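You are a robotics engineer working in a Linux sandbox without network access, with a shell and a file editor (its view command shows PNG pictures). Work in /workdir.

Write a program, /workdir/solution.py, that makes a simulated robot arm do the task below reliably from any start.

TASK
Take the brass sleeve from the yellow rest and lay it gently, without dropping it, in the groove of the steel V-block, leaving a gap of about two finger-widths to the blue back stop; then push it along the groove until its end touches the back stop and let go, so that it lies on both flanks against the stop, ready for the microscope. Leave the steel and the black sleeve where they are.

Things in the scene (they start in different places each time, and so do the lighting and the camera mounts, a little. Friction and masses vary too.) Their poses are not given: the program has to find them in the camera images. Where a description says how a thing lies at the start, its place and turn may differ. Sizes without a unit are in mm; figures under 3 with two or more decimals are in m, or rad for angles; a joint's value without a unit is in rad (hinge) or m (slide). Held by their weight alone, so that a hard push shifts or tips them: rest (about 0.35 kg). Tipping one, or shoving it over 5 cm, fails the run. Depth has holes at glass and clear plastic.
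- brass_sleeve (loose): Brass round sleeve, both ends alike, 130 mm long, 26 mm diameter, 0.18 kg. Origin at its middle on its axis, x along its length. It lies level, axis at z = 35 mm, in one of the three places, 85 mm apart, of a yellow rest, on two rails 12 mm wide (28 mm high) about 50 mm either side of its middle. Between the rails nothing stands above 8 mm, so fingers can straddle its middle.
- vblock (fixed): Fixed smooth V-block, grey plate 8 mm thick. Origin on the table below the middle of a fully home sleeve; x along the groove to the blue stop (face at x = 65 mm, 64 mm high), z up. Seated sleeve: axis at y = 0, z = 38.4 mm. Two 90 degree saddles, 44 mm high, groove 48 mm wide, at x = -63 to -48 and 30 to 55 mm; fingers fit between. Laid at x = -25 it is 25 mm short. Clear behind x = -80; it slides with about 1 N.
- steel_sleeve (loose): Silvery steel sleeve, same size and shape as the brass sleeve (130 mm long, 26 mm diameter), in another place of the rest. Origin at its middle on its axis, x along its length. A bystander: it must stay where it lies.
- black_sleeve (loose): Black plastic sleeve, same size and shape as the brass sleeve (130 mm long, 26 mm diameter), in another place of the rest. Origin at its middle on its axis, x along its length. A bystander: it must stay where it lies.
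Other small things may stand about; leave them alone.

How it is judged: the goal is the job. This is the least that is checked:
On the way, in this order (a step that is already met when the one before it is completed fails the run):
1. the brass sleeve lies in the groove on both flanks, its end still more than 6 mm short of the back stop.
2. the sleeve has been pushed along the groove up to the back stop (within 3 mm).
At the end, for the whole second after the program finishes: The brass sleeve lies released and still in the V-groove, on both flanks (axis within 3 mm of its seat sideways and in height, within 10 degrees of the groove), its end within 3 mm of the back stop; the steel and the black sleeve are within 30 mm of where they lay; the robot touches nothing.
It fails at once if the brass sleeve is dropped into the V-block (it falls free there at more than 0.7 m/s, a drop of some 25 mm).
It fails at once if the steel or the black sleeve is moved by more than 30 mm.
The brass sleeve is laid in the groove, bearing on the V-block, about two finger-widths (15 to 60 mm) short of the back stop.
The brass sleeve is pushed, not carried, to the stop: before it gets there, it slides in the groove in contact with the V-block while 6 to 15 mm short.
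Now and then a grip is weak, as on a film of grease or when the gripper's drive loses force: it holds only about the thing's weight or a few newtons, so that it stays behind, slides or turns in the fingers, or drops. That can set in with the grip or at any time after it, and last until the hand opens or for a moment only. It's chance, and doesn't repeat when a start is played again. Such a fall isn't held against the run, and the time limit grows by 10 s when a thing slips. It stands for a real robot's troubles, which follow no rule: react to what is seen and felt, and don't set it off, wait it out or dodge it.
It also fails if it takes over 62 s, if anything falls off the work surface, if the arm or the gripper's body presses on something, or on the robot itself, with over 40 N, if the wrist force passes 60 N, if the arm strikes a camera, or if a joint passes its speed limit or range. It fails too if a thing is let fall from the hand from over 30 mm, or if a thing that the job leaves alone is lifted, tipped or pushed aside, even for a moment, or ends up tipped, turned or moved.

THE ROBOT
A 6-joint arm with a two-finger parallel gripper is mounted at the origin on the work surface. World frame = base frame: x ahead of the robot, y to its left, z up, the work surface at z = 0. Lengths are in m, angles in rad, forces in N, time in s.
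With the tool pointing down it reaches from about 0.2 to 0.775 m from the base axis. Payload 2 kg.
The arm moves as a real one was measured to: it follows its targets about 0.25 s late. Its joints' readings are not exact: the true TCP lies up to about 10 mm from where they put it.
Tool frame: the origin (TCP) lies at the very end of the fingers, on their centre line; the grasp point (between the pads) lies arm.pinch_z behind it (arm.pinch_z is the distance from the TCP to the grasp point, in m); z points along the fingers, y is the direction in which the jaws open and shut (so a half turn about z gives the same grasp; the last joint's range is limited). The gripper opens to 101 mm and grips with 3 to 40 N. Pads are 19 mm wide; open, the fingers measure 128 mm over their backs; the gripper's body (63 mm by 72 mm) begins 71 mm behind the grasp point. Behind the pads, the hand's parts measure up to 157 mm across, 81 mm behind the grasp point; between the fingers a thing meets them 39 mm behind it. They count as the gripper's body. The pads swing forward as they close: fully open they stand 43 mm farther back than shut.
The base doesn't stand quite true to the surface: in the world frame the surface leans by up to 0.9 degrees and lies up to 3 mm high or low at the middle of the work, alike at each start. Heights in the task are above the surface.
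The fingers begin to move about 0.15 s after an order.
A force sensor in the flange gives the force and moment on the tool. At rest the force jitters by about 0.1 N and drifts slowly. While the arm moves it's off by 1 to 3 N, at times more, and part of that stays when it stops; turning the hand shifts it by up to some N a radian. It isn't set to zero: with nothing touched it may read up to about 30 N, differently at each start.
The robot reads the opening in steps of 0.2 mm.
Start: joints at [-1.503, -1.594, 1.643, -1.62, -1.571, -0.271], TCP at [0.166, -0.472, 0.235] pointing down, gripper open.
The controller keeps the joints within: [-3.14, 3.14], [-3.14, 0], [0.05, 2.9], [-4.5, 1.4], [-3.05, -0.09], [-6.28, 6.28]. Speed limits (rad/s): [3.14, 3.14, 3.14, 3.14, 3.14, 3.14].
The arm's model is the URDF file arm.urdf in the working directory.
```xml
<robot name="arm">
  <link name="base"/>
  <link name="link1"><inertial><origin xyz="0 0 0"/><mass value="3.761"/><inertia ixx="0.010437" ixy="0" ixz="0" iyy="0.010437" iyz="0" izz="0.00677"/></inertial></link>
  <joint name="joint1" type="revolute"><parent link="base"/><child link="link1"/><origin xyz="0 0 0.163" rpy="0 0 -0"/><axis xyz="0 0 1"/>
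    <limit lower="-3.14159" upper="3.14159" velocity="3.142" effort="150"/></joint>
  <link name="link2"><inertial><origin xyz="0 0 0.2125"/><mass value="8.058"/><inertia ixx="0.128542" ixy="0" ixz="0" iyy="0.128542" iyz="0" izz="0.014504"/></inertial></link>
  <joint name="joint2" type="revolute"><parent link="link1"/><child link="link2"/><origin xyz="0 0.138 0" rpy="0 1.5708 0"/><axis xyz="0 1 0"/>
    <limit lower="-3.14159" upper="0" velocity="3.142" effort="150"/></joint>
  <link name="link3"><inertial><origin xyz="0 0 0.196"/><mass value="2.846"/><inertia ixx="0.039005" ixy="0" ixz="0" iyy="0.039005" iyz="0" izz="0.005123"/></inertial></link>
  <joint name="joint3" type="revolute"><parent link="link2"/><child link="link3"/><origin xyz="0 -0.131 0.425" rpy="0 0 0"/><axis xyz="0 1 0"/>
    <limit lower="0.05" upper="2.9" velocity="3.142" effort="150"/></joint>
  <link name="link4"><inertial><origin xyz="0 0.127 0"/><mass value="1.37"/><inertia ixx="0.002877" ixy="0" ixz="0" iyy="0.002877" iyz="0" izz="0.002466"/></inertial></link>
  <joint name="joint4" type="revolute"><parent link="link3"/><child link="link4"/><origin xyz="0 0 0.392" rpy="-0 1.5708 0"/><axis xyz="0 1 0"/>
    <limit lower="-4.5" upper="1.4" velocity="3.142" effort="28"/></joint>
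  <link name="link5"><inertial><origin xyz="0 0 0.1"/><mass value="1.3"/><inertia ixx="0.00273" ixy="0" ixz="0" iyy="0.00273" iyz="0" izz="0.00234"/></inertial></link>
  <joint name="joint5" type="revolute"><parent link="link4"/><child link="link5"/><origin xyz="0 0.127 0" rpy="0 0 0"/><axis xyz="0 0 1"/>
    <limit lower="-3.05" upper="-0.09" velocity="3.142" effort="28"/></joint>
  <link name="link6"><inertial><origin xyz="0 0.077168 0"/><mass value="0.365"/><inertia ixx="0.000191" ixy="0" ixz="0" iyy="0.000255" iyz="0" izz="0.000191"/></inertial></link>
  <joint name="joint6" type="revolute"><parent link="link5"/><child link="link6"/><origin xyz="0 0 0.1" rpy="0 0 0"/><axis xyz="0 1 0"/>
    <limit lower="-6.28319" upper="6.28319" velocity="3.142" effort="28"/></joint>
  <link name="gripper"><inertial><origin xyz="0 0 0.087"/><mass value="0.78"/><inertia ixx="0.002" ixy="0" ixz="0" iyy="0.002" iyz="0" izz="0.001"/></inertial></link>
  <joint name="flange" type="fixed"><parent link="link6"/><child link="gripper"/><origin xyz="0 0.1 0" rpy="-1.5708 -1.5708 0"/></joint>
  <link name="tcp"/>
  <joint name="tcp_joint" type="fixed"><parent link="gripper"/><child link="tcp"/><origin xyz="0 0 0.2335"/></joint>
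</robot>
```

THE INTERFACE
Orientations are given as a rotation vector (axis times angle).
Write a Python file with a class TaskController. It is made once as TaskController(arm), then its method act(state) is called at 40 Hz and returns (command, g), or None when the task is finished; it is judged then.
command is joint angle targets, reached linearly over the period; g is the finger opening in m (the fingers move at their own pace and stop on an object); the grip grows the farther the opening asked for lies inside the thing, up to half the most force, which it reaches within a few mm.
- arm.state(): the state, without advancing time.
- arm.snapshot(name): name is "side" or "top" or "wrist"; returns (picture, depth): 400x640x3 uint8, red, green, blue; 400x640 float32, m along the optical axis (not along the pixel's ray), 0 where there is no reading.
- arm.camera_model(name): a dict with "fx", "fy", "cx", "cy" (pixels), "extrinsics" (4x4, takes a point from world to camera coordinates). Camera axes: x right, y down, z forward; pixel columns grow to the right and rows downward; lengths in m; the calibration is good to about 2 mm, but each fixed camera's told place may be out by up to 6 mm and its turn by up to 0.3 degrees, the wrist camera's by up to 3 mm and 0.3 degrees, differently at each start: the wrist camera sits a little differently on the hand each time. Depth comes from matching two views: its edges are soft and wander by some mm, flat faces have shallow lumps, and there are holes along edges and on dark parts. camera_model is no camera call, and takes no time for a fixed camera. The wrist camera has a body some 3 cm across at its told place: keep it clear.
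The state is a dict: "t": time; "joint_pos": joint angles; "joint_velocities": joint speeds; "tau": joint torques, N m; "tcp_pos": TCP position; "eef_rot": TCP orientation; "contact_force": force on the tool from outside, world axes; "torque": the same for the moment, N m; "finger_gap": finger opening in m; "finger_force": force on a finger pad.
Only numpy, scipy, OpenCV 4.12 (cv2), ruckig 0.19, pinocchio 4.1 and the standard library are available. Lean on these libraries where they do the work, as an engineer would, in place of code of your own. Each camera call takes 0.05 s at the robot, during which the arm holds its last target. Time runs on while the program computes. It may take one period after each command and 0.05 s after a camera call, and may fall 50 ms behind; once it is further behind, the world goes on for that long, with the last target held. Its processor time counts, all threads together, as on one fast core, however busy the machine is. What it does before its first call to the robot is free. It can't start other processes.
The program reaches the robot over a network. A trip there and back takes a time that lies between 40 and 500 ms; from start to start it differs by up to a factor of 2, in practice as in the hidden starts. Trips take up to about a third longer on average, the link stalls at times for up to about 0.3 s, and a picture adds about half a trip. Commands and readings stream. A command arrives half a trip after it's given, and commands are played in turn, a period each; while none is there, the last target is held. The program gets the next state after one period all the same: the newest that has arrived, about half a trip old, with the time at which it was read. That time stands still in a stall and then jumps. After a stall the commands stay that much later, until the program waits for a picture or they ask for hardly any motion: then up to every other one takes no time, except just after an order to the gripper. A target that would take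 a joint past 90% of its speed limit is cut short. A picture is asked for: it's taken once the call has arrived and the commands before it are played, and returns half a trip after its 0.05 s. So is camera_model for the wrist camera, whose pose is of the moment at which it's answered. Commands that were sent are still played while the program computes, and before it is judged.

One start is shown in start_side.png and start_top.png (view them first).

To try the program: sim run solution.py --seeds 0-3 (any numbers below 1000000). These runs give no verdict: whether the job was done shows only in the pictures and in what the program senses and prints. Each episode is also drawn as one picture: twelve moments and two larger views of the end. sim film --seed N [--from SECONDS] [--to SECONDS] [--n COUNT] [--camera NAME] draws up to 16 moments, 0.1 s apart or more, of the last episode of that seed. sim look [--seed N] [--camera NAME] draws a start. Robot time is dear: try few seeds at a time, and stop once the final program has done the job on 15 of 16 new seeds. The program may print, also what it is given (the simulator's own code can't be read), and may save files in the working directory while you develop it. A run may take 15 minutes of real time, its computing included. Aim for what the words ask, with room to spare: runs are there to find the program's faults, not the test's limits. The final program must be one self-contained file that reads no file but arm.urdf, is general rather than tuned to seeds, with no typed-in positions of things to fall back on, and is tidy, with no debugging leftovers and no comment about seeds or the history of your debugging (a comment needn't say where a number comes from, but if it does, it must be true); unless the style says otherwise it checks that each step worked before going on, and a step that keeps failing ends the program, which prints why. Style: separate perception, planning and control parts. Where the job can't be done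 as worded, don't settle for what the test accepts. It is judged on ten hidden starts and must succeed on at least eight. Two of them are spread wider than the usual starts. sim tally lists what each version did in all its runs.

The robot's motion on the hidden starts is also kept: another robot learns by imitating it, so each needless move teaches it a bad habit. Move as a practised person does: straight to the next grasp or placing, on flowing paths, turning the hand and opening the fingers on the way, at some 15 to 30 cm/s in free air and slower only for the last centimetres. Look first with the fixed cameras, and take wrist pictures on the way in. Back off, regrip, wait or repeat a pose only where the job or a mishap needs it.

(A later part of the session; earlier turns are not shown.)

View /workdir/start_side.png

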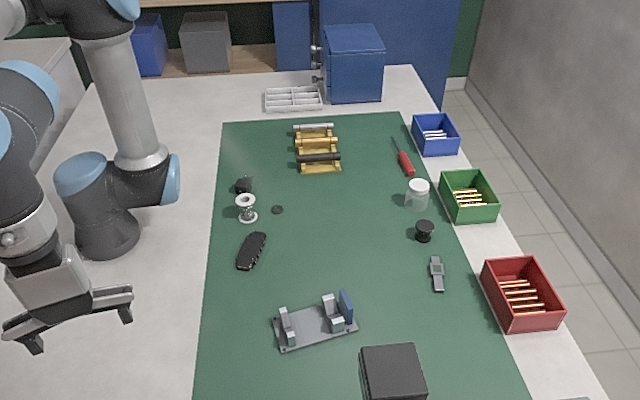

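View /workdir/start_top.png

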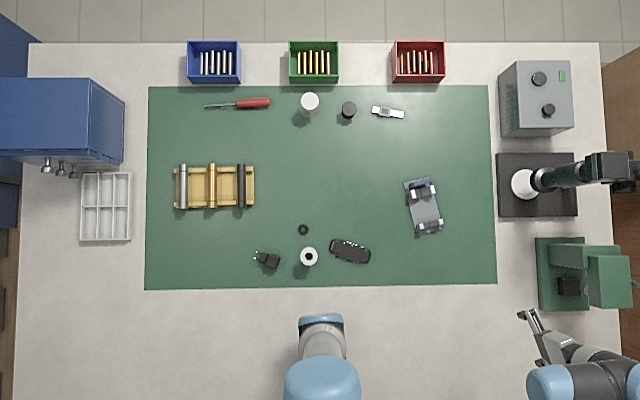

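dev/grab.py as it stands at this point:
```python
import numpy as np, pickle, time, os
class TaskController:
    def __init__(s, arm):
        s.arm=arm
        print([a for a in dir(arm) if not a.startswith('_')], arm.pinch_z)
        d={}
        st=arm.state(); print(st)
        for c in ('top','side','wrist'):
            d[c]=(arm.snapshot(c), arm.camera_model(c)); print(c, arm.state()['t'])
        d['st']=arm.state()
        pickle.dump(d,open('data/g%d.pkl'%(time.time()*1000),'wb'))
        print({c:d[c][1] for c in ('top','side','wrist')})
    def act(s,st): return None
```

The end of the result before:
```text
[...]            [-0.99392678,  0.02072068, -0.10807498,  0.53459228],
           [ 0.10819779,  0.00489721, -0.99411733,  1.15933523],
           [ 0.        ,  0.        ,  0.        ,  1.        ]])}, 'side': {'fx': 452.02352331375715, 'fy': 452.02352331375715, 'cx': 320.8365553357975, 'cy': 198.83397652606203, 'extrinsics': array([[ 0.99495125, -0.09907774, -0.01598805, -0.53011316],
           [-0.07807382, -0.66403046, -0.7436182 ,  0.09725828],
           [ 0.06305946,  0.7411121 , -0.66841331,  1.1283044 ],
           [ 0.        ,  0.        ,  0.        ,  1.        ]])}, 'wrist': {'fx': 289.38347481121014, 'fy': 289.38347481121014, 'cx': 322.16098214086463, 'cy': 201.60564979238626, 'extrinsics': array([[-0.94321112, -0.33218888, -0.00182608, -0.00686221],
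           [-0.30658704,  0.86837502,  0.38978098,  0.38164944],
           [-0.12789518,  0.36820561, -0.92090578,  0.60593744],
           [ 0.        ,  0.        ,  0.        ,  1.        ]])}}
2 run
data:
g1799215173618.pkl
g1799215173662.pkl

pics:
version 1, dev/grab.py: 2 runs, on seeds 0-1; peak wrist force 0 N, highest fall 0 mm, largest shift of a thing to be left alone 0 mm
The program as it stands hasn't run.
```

```bash
cd /workdir; sim run dev/grab.py --seeds 2-9 | grep -E "seed|top 0|side 0|wrist 0"; ls data; cat > dev/v.py <<'E'
import pickle,glob,cv2,numpy as np
fs=sorted(glob.glob('data/g*.pkl'))
ims=[];ims2=[]
for f in fs:
    d=pickle.load(open(f,'rb'))
    ims.append(d['top'][0][0][:,:,::-1]); ims2.append(d['side'][0][0][:,:,::-1])
for n,im in (('t',ims),('s',ims2)):
    cv2.imwrite(f'pics/{n}.png',np.vstack([np.hstack(im[i:i+3]) for i in (1,4,7)]))
d=pickle.load(open(fs[0],'rb'))
def dv(z,a,b): return cv2.applyColorMap(np.clip((z-a)/(b-a)*255,0,255).astype('uint8'),cv2.COLORMAP_TURBO)
cv2.imwrite('pics/w.png',np.vstack([np.hstack([d[c][0][0][:,:,::-1],dv(d[c][0][1],*r)]) for c,r in (('wrist',(0,.6)),('top',(1.05,1.25)),('side',(.6,1.4)))]))
E
python3 dev/v.py
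```

View /workdir/pics/t.png

View /workdir/pics/w.png

```text
seed 2: ran (1.7 s)
    top 0.1
    side 0.2167
    wrist 0.3833
seed 3: ran (1.75 s)
    top 0.1083
    side 0.2417
    wrist 0.425
seed 4: ran (1.86 s)
    top 0.125
    side 0.2917
    wrist 0.525
seed 5: ran (1.67 s)
    top 0.0917
    side 0.2
    wrist 0.35
seed 6: ran (1.67 s)
    top 0.0917
    side 0.2
    wrist 0.35
seed 7: ran (1.74 s)
    top 0.1
    side 0.2333
    wrist 0.4167
seed 8: ran (1.83 s)
    top 0.125
    side 0.275
    wrist 0.5
seed 9: ran (1.84 s)
    top 0.125
    side 0.2833
    wrist 0.5083
g1799215173618.pkl
g1799215173662.pkl
g1799215196922.pkl
g1799215197585.pkl
g1799215197675.pkl
g1799215198049.pkl
g1799215208546.pkl
g1799215209093.pkl
g1799215209327.pkl
g1799215209739.pkl
```

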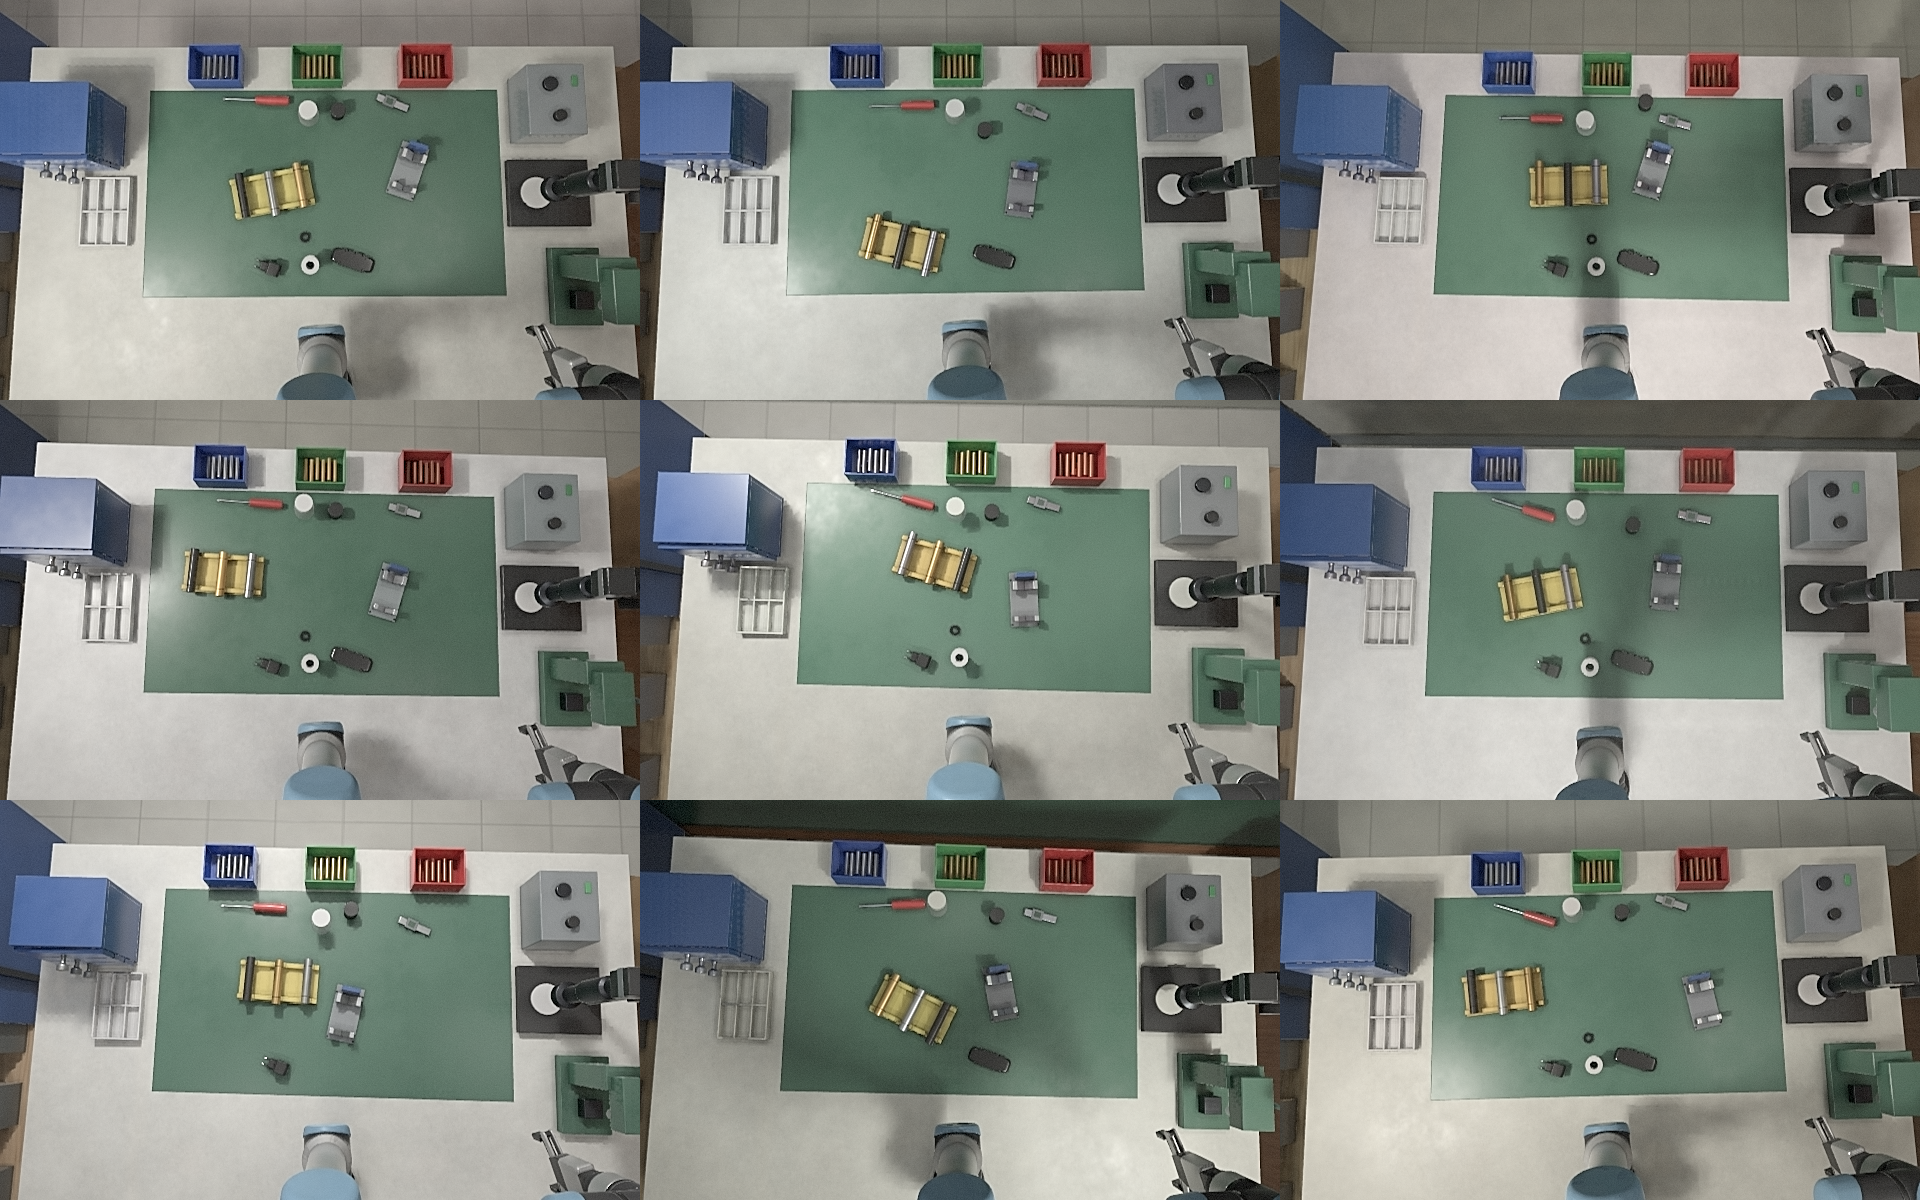

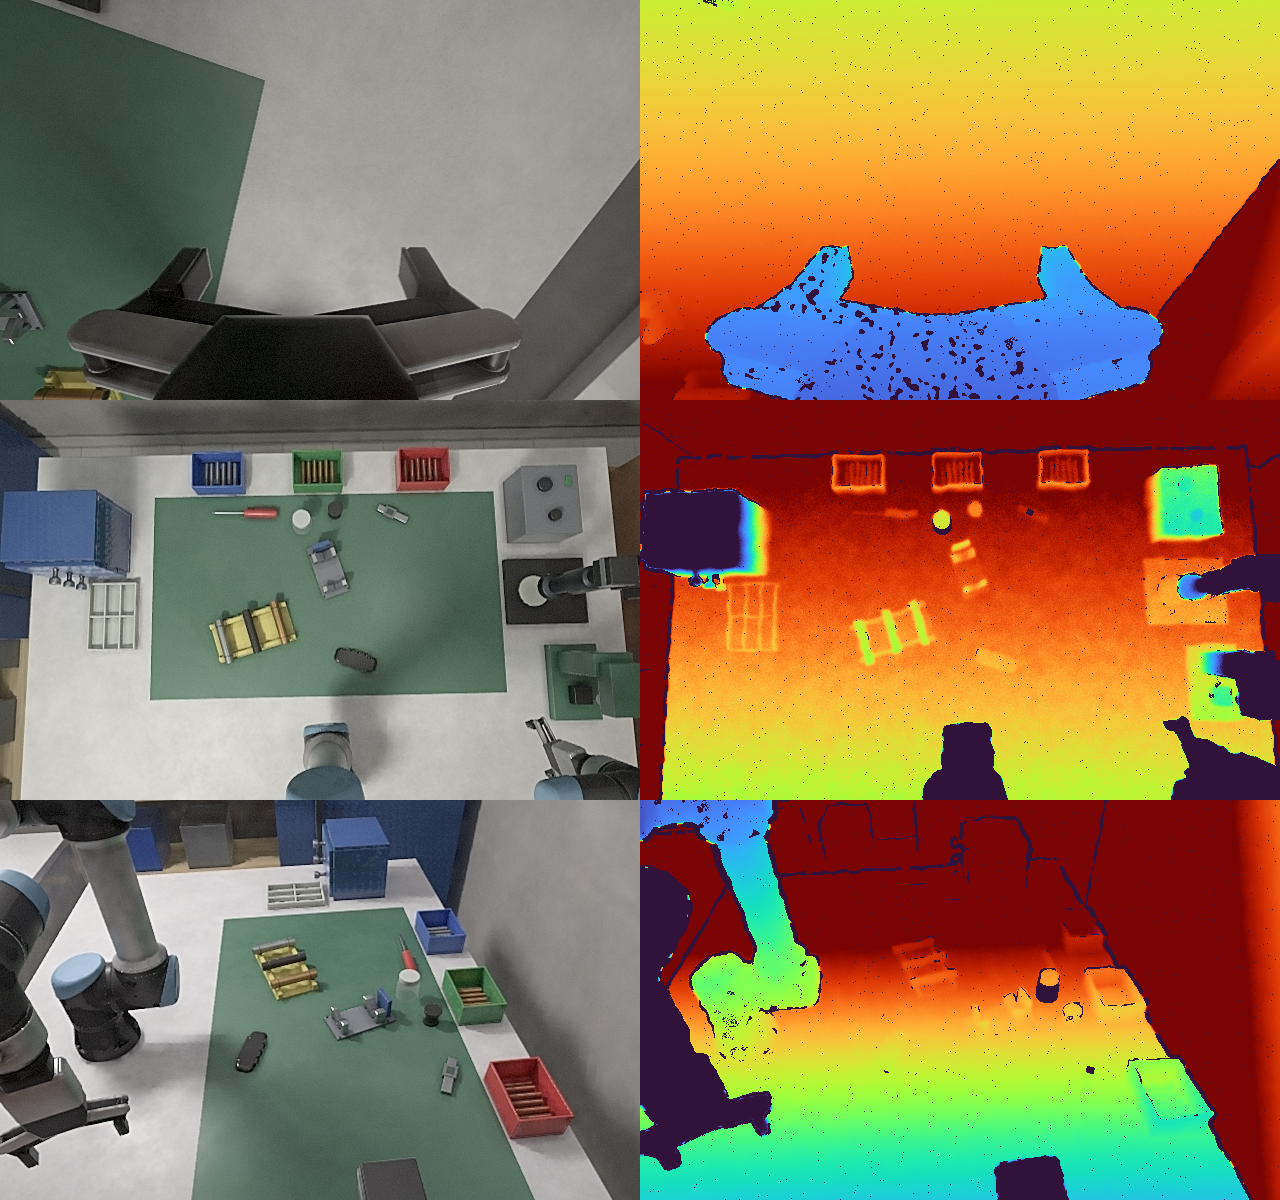

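```bash
cd /workdir; cat > dev/v2.py <<'E'
import pickle,glob,cv2,numpy as np
from scipy.spatial.transform import Rotation as R
np.set_printoptions(precision=4,suppress=True)
fs=sorted(glob.glob('data/g*.pkl'))
def cloud(z,m):
    v,u=np.mgrid[:400,:640]
    P=np.stack([(u-m['cx'])/m['fx']*z,(v-m['cy'])/m['fy']*z,z],-1)
    T=np.linalg.inv(m['extrinsics']); return P@T[:3,:3].T+T[:3,3]
def dv(z,a,b): return cv2.applyColorMap(np.clip((z-a)/(b-a)*255,0,255).astype('uint8'),cv2.COLORMAP_TURBO)
rows=[]
for i,f in enumerate(fs):
    d=pickle.load(open(f,'rb'))
    T=np.eye(4);T[:3,:3]=R.from_rotvec(d['st']['eef_rot']).as_matrix();T[:3,3]=d['st']['tcp_pos']
    if i<2: print(np.linalg.inv(T)@np.linalg.inv(d['wrist'][1]['extrinsics']))
    for c in ('top','side','wrist'):
        (im,z),m=d[c]; P=cloud(z,m)
        k=(z>0)&(abs(P[...,2])<.012)&((P[...,0]>.25)&(P[...,0]<.8)&(abs(P[...,1])<.5) if c!='wrist' else True)
        Q=P[k];A=np.c_[Q[:,0]-.5,Q[:,1],np.ones(len(Q))]
        s=np.linalg.lstsq(A,Q[:,2],rcond=None)[0];print(c,s,(A@s-Q[:,2]).std().round(4),end=' ')
    print()
    if i in(0,3,8):
        (im,z),m=d['top']; P=cloud(z,m)
        rows.append(cv2.resize(np.hstack([im[130:280,190:430,::-1],dv(P[130:280,190:430,2],-.01,.07)]),None,fx=4,fy=4,interpolation=cv2.INTER_NEAREST))
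cv2.imwrite('pics/w.png',np.vstack(rows))
E
python3 dev/v2.py
```

View /workdir/pics/w.png

```text
[[-0.0002 -0.9209 -0.3898  0.0877]
 [ 1.      0.0006 -0.0018  0.0077]
 [ 0.0018 -0.3898  0.9209 -0.1742]
 [ 0.      0.      0.      1.    ]]
top [0.0043 0.0094 0.0022] 0.0029 side [0.0023 0.0041 0.0005] 0.0028 wrist [ 0.0124 -0.0069  0.0032] 0.0015 
[[-0.0002 -0.9209 -0.3898  0.0877]
 [ 1.      0.0006 -0.0018  0.0077]
 [ 0.0018 -0.3898  0.9209 -0.1742]
 [ 0.      0.      0.      1.    ]]
top [0.0042 0.0056 0.0008] 0.0031 side [0.0008 0.0062 0.0052] 0.0023 wrist [ 0.015  -0.0057  0.0048] 0.0016 
top [0.0043 0.0049 0.0028] 0.003 side [0.0061 0.0078 0.004 ] 0.0025 wrist [ 0.0109 -0.0088  0.0001] 0.0017 
top [0.004  0.0037 0.0063] 0.0026 side [0.0039 0.0074 0.0022] 0.0027 wrist [ 0.012  -0.0053  0.0013] 0.0017 
top [0.0085 0.0045 0.0049] 0.0027 side [0.0103 0.0063 0.0052] 0.0022 wrist [ 0.0097 -0.0098  0.0022] 0.0015 
top [0.003  0.0001 0.0086] 0.0021 side [ 0.0078  0.0001 -0.0051] 0.003 wrist [ 0.0134 -0.006   0.0043] 0.0016 
top [ 0.0053 -0.0002  0.0041] 0.0028 side [ 0.0094  0.0049 -0.0019] 0.0031 wrist [ 0.013  -0.0073  0.007 ] 0.0012 
top [ 0.0091  0.0039 -0.0034] 0.0032 side [0.0054 0.0049 0.0026] 0.0024 wrist [ 0.0105 -0.0059  0.0053] 0.0013 
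top [ 0.005   0.0045 -0.0025] 0.0033 side [ 0.0039  0.0029 -0.0023] 0.003 wrist [ 0.009  -0.0085  0.0023] 0.0015 
top [0.006  0.0038 0.004 ] 0.0029 side [0.0021 0.0083 0.0013] 0.0027 wrist [ 0.012  -0.0121  0.002 ] 0.0015
```

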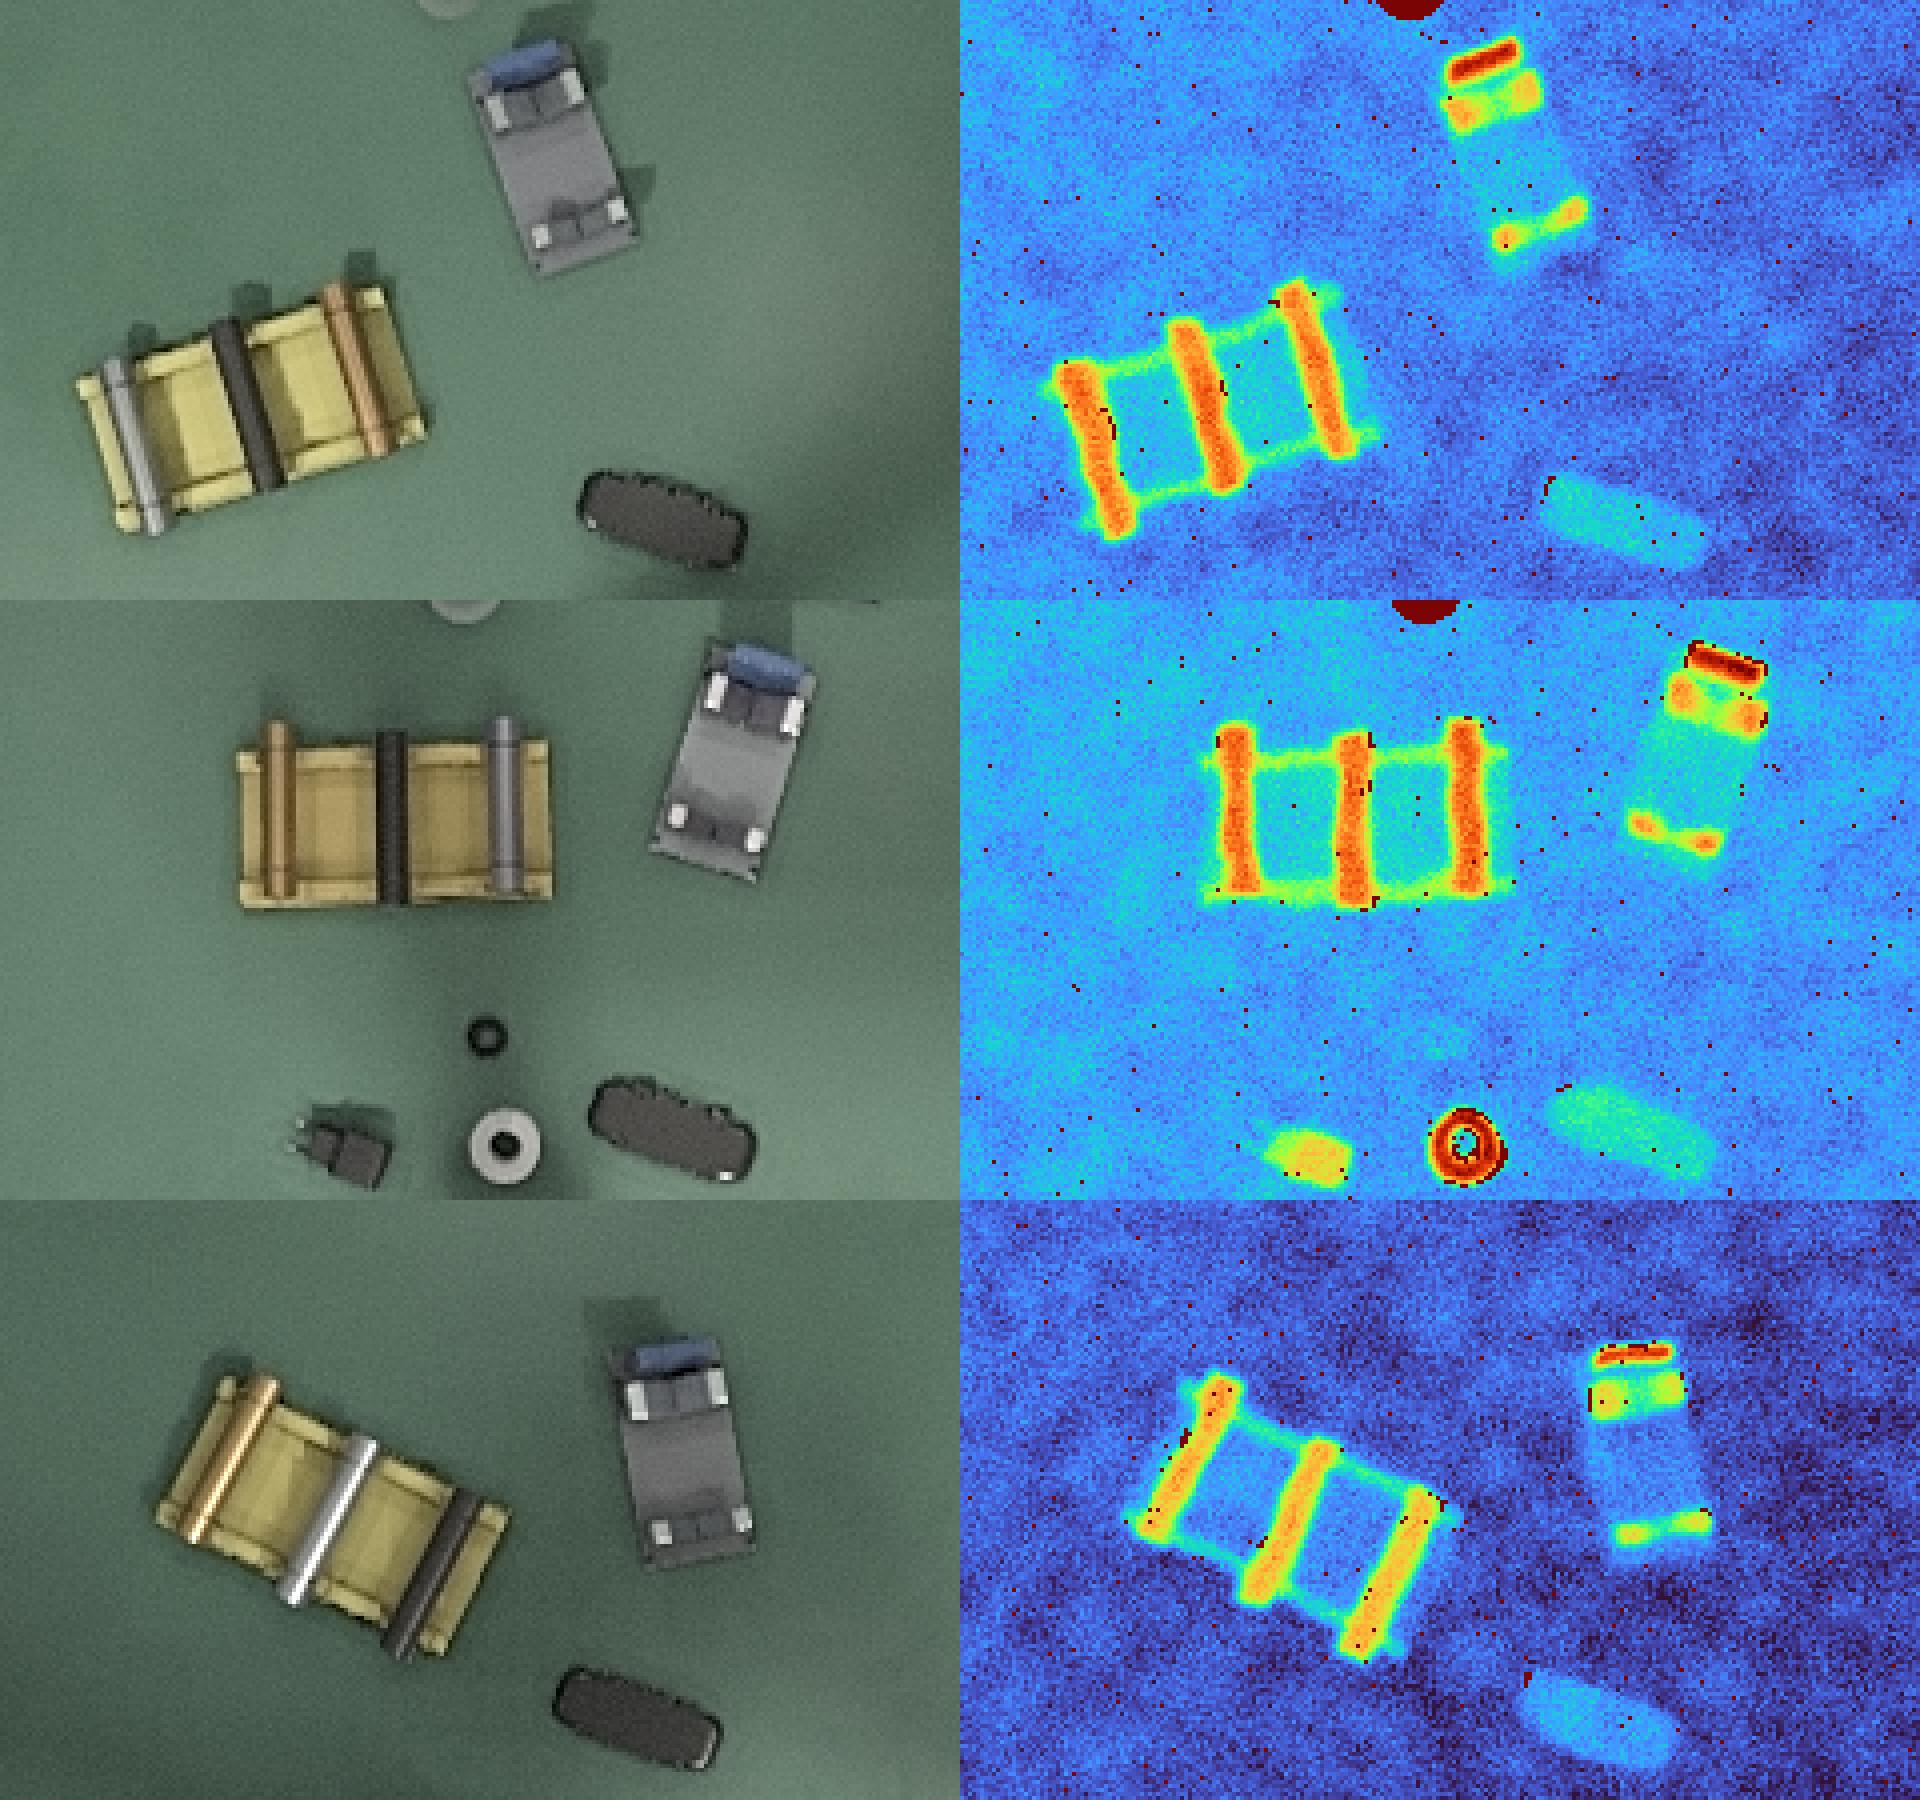

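```bash
cd /workdir; cat > dev/probe.py <<'E'
import numpy as np, pickle, time, cv2, pinocchio as pin
from scipy.spatial.transform import Rotation as R
def cloud(z,m):
    v,u=np.mgrid[:400,:640]
    P=np.stack([(u-m['cx'])/m['fx']*z,(v-m['cy'])/m['fy']*z,z],-1)
    T=np.linalg.inv(m['extrinsics']); return P@T[:3,:3].T+T[:3,3]
def locate(im,z,m):
    P=cloud(z,m); ws=(z>0)&(P[...,0]>.25)&(P[...,0]<.76)&(abs(P[...,1])<.5)
    Q=P[ws&(abs(P[...,2])<.015)];A=np.c_[Q[:,:2],np.ones(len(Q))];s=np.linalg.lstsq(A,Q[:,2],rcond=None)[0]
    h=P[...,2]-P[...,:2]@s[:2]-s[2]
    n,l=cv2.connectedComponents((ws&(h>.035)&(h<.06)).astype('uint8'));best=[]
    for i in range(1,n):
        p=P[l==i][:,:2]
        if len(p)<150: continue
        w,V=np.linalg.eigh(np.cov(p.T))
        if .033<w[1]**.5<.042 and w[0]**.5<.012:
            c=im[l==i].mean(0);a=V[:,1]*np.sign(V[0,1]);best.append(((c[0]-c[2])/c.sum(),p.mean(0),np.arctan2(a[1],a[0])))
    b=max(best,key=lambda b:b[0])
    f=im.astype(float);k=ws&(h>.05)&(f[...,2]>1.3*f[...,0])&(f[...,2]>1.15*f[...,1]);st=np.median(P[k][:,:2],0)
    k=ws&(h>.025)&(h<.05)&(np.linalg.norm(P[...,:2]-st,axis=-1)<.15);p=P[k][:,:2]-st
    def sc(a):
        x=p@[np.cos(a),np.sin(a)]+.071;y=p@[-np.sin(a),np.cos(a)]
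        return ((abs(y)<.04)&((abs(x+.055)<.01)|(abs(x-.042)<.014))).sum()
    A=np.radians(np.arange(-60,60,1.));S=np.array([sc(a) for a in A]);a=A[S>.97*S.max()].mean()
    return b[1],b[2],st-.071*np.array([np.cos(a),np.sin(a)]),a
class TaskController:
    def __init__(s, arm):
        s.arm=arm;s.m=pin.buildModelFromUrdf('arm.urdf');s.d=s.m.createData();s.f=s.m.getFrameId('tcp')
        s.st=arm.state();s.q=s.st['joint_pos'].copy();s.log=[];s.pics={};s.g=.1
        pin.framesForwardKinematics(s.m,s.d,s.q);print(s.d.oMf[s.f].translation,s.st['tcp_pos'])
        Rm=s.d.oMf[s.f].rotation;s.p=np.r_[s.d.oMf[s.f].translation,np.arctan2(Rm[1,0],Rm[0,0])];s.gen=s.run()
    def ik(s,p):
        T=pin.SE3(R.from_euler('z',p[3]).as_matrix()@np.diag([1.,-1,-1]),p[:3]);q=s.q.copy()
        for _ in range(4):
            pin.framesForwardKinematics(s.m,s.d,q);e=pin.log6(s.d.oMf[s.f].actInv(T)).vector
            q+=np.linalg.solve(pin.computeFrameJacobian(s.m,s.d,q,s.f),e)
        return q
    def go(s,p,T,w=.5):
        a=s.p.copy();p=np.array(p);n=int(T*40)
        for i in range(1,n+1):
            u=i/n;s.p=a+(p-a)*u**3*(10-15*u+6*u*u);s.q=s.ik(s.p);yield
        for i in range(int(w*40)): yield
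    def pic(s,n,c='wrist'):
        s.pics[n]=(s.arm.snapshot(c),s.arm.camera_model(c),s.arm.state())
    def run(s):
        s.pic('top','top');s.pic('w0');(im,z),m,_=s.pics['top'];b,ba,v,va=locate(im,z,m);print(b,ba,v,va)
        s.pics['est']=(b,ba,v,va)
        s.g=.056
        yield from s.go([*v,.085,va],2.5);s.pic('v_empty')
        yield from s.go([*b,.10,ba],2);s.pic('b100')
        yield from s.go([*b,.07,ba],.7);s.pic('b70')
        yield from s.go([*b,.024,ba],1);s.pic('b24')
        s.g=.015
        yield from s.go(s.p,.5,.7);s.pic('grip')
        yield from s.go([*b,.10,ba],1)
        d=np.array([np.cos(va),np.sin(va)])
        yield from s.go([*(v-.025*d),.085,va],2);s.pic('v85');s.pic('top2','top');s.pic('side2','side')
        yield from s.go([*(v-.022*d),.045,va],.8);s.pic('v45')
        f0=s.st['contact_force'].copy()
        while s.p[2]>.012 and s.st['contact_force'][2]-f0[2]<5:
            s.p[2]-=.008/40;s.q=s.ik(s.p);yield
        yield from s.go(s.p,.1,.6)
        s.g=.05
        yield from s.go(s.p,.5,.3);s.pic('rel')
        yield from s.go([*s.p[:2],.08,va],.8,0);s.g=0
        yield from s.go([*(v-.115*d),.08,va],1);s.pic('behind80')
        yield from s.go([*(v-.115*d),.036,va],.8);s.pic('behind')
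        f0=s.st['contact_force'].copy()
        for i in range(300):
            s.p[:2]+=d*.008/40;s.q=s.ik(s.p);yield
            if (f0-s.st['contact_force'])[:2]@d>6:break
        yield from s.go(s.p,.1,.6);s.pic('pushed')
        yield from s.go([*(s.p[:2]-.02*d),.08,va],1);s.pic('end')
        pickle.dump((s.pics,s.log),open('data/p%d.pkl'%(time.time()*1000),'wb'))
    def act(s,st):
        s.st=st
        try: next(s.gen)
        except StopIteration: return None
        s.log.append((st,s.p.copy(),s.g));return s.q,s.g
E
sim run dev/probe.py --seeds 1-2; ls pics data
```

```text
seed 1: ran (34.15 s, 0.08 s of it while the program computed)
  peaks (forces smoothed over 0.04 s; joint_speed as a share of its limit): {'wrist_N': 31.5, 'joint_speed': 0.34}
  printed:
    [ 0.16618128 -0.47156781  0.23498873] [ 0.16618215 -0.47156848  0.23499387]
    [0.46674903 0.14932103] 0.2802882879635858 [0.62144218 0.00110826] 0.3141592653589793
seed 2: ran (35.71 s)
  peaks (forces smoothed over 0.04 s; joint_speed as a share of its limit): {'wrist_N': 17.78, 'joint_speed': 0.25}
  printed:
    [ 0.16618128 -0.47156781  0.23498873] [ 0.16618215 -0.47156848  0.23499387]
    [0.60263982 0.30799535] -0.05738433222681253 [ 0.56344372 -0.19383   ] -0.3141592653589793
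seed 1 drawn, picture: /workdir/pics/film_12_1.png
seed 2 drawn, picture: /workdir/pics/film_12_2.png
2 run
data:
g1799215173618.pkl
g1799215173662.pkl
g1799215196922.pkl
g1799215197585.pkl
g1799215197675.pkl
g1799215198049.pkl
g1799215208546.pkl
g1799215209093.pkl
g1799215209327.pkl
g1799215209739.pkl
p1799215429137.pkl
p1799215452055.pkl

pics:
film_12_1.png
film_12_2.png
s.png
t.png
w.png
```

```bash
cd /workdir; cat > dev/v3.py <<'E'
import pickle,glob,cv2,numpy as np,sys
from scipy.spatial.transform import Rotation as R
sys.path.insert(0,'dev');from probe import cloud
def dv(z,a,b): return cv2.applyColorMap(np.clip((z-a)/(b-a)*255,0,255).astype('uint8'),cv2.COLORMAP_TURBO)
pics,log=pickle.load(open(sorted(glob.glob('data/p*.pkl'))[0],'rb'))
def t(n):
    (im,z),m,_=pics[n];h=dv(cloud(z,m)[...,2],0,.12);h[z==0]=0;return np.hstack([im[:,:,::-1],h])
cv2.imwrite('pics/w.png',np.vstack([t(n) for n in('v_empty','b100','b70','grip')]))
cv2.imwrite('pics/w2.png',np.vstack([t(n) for n in('v85','v45','behind80','pushed')]))
E
python3 dev/v3.py
```

View /workdir/pics/film_12_1.png

View /workdir/pics/w.png

View /workdir/pics/w2.png

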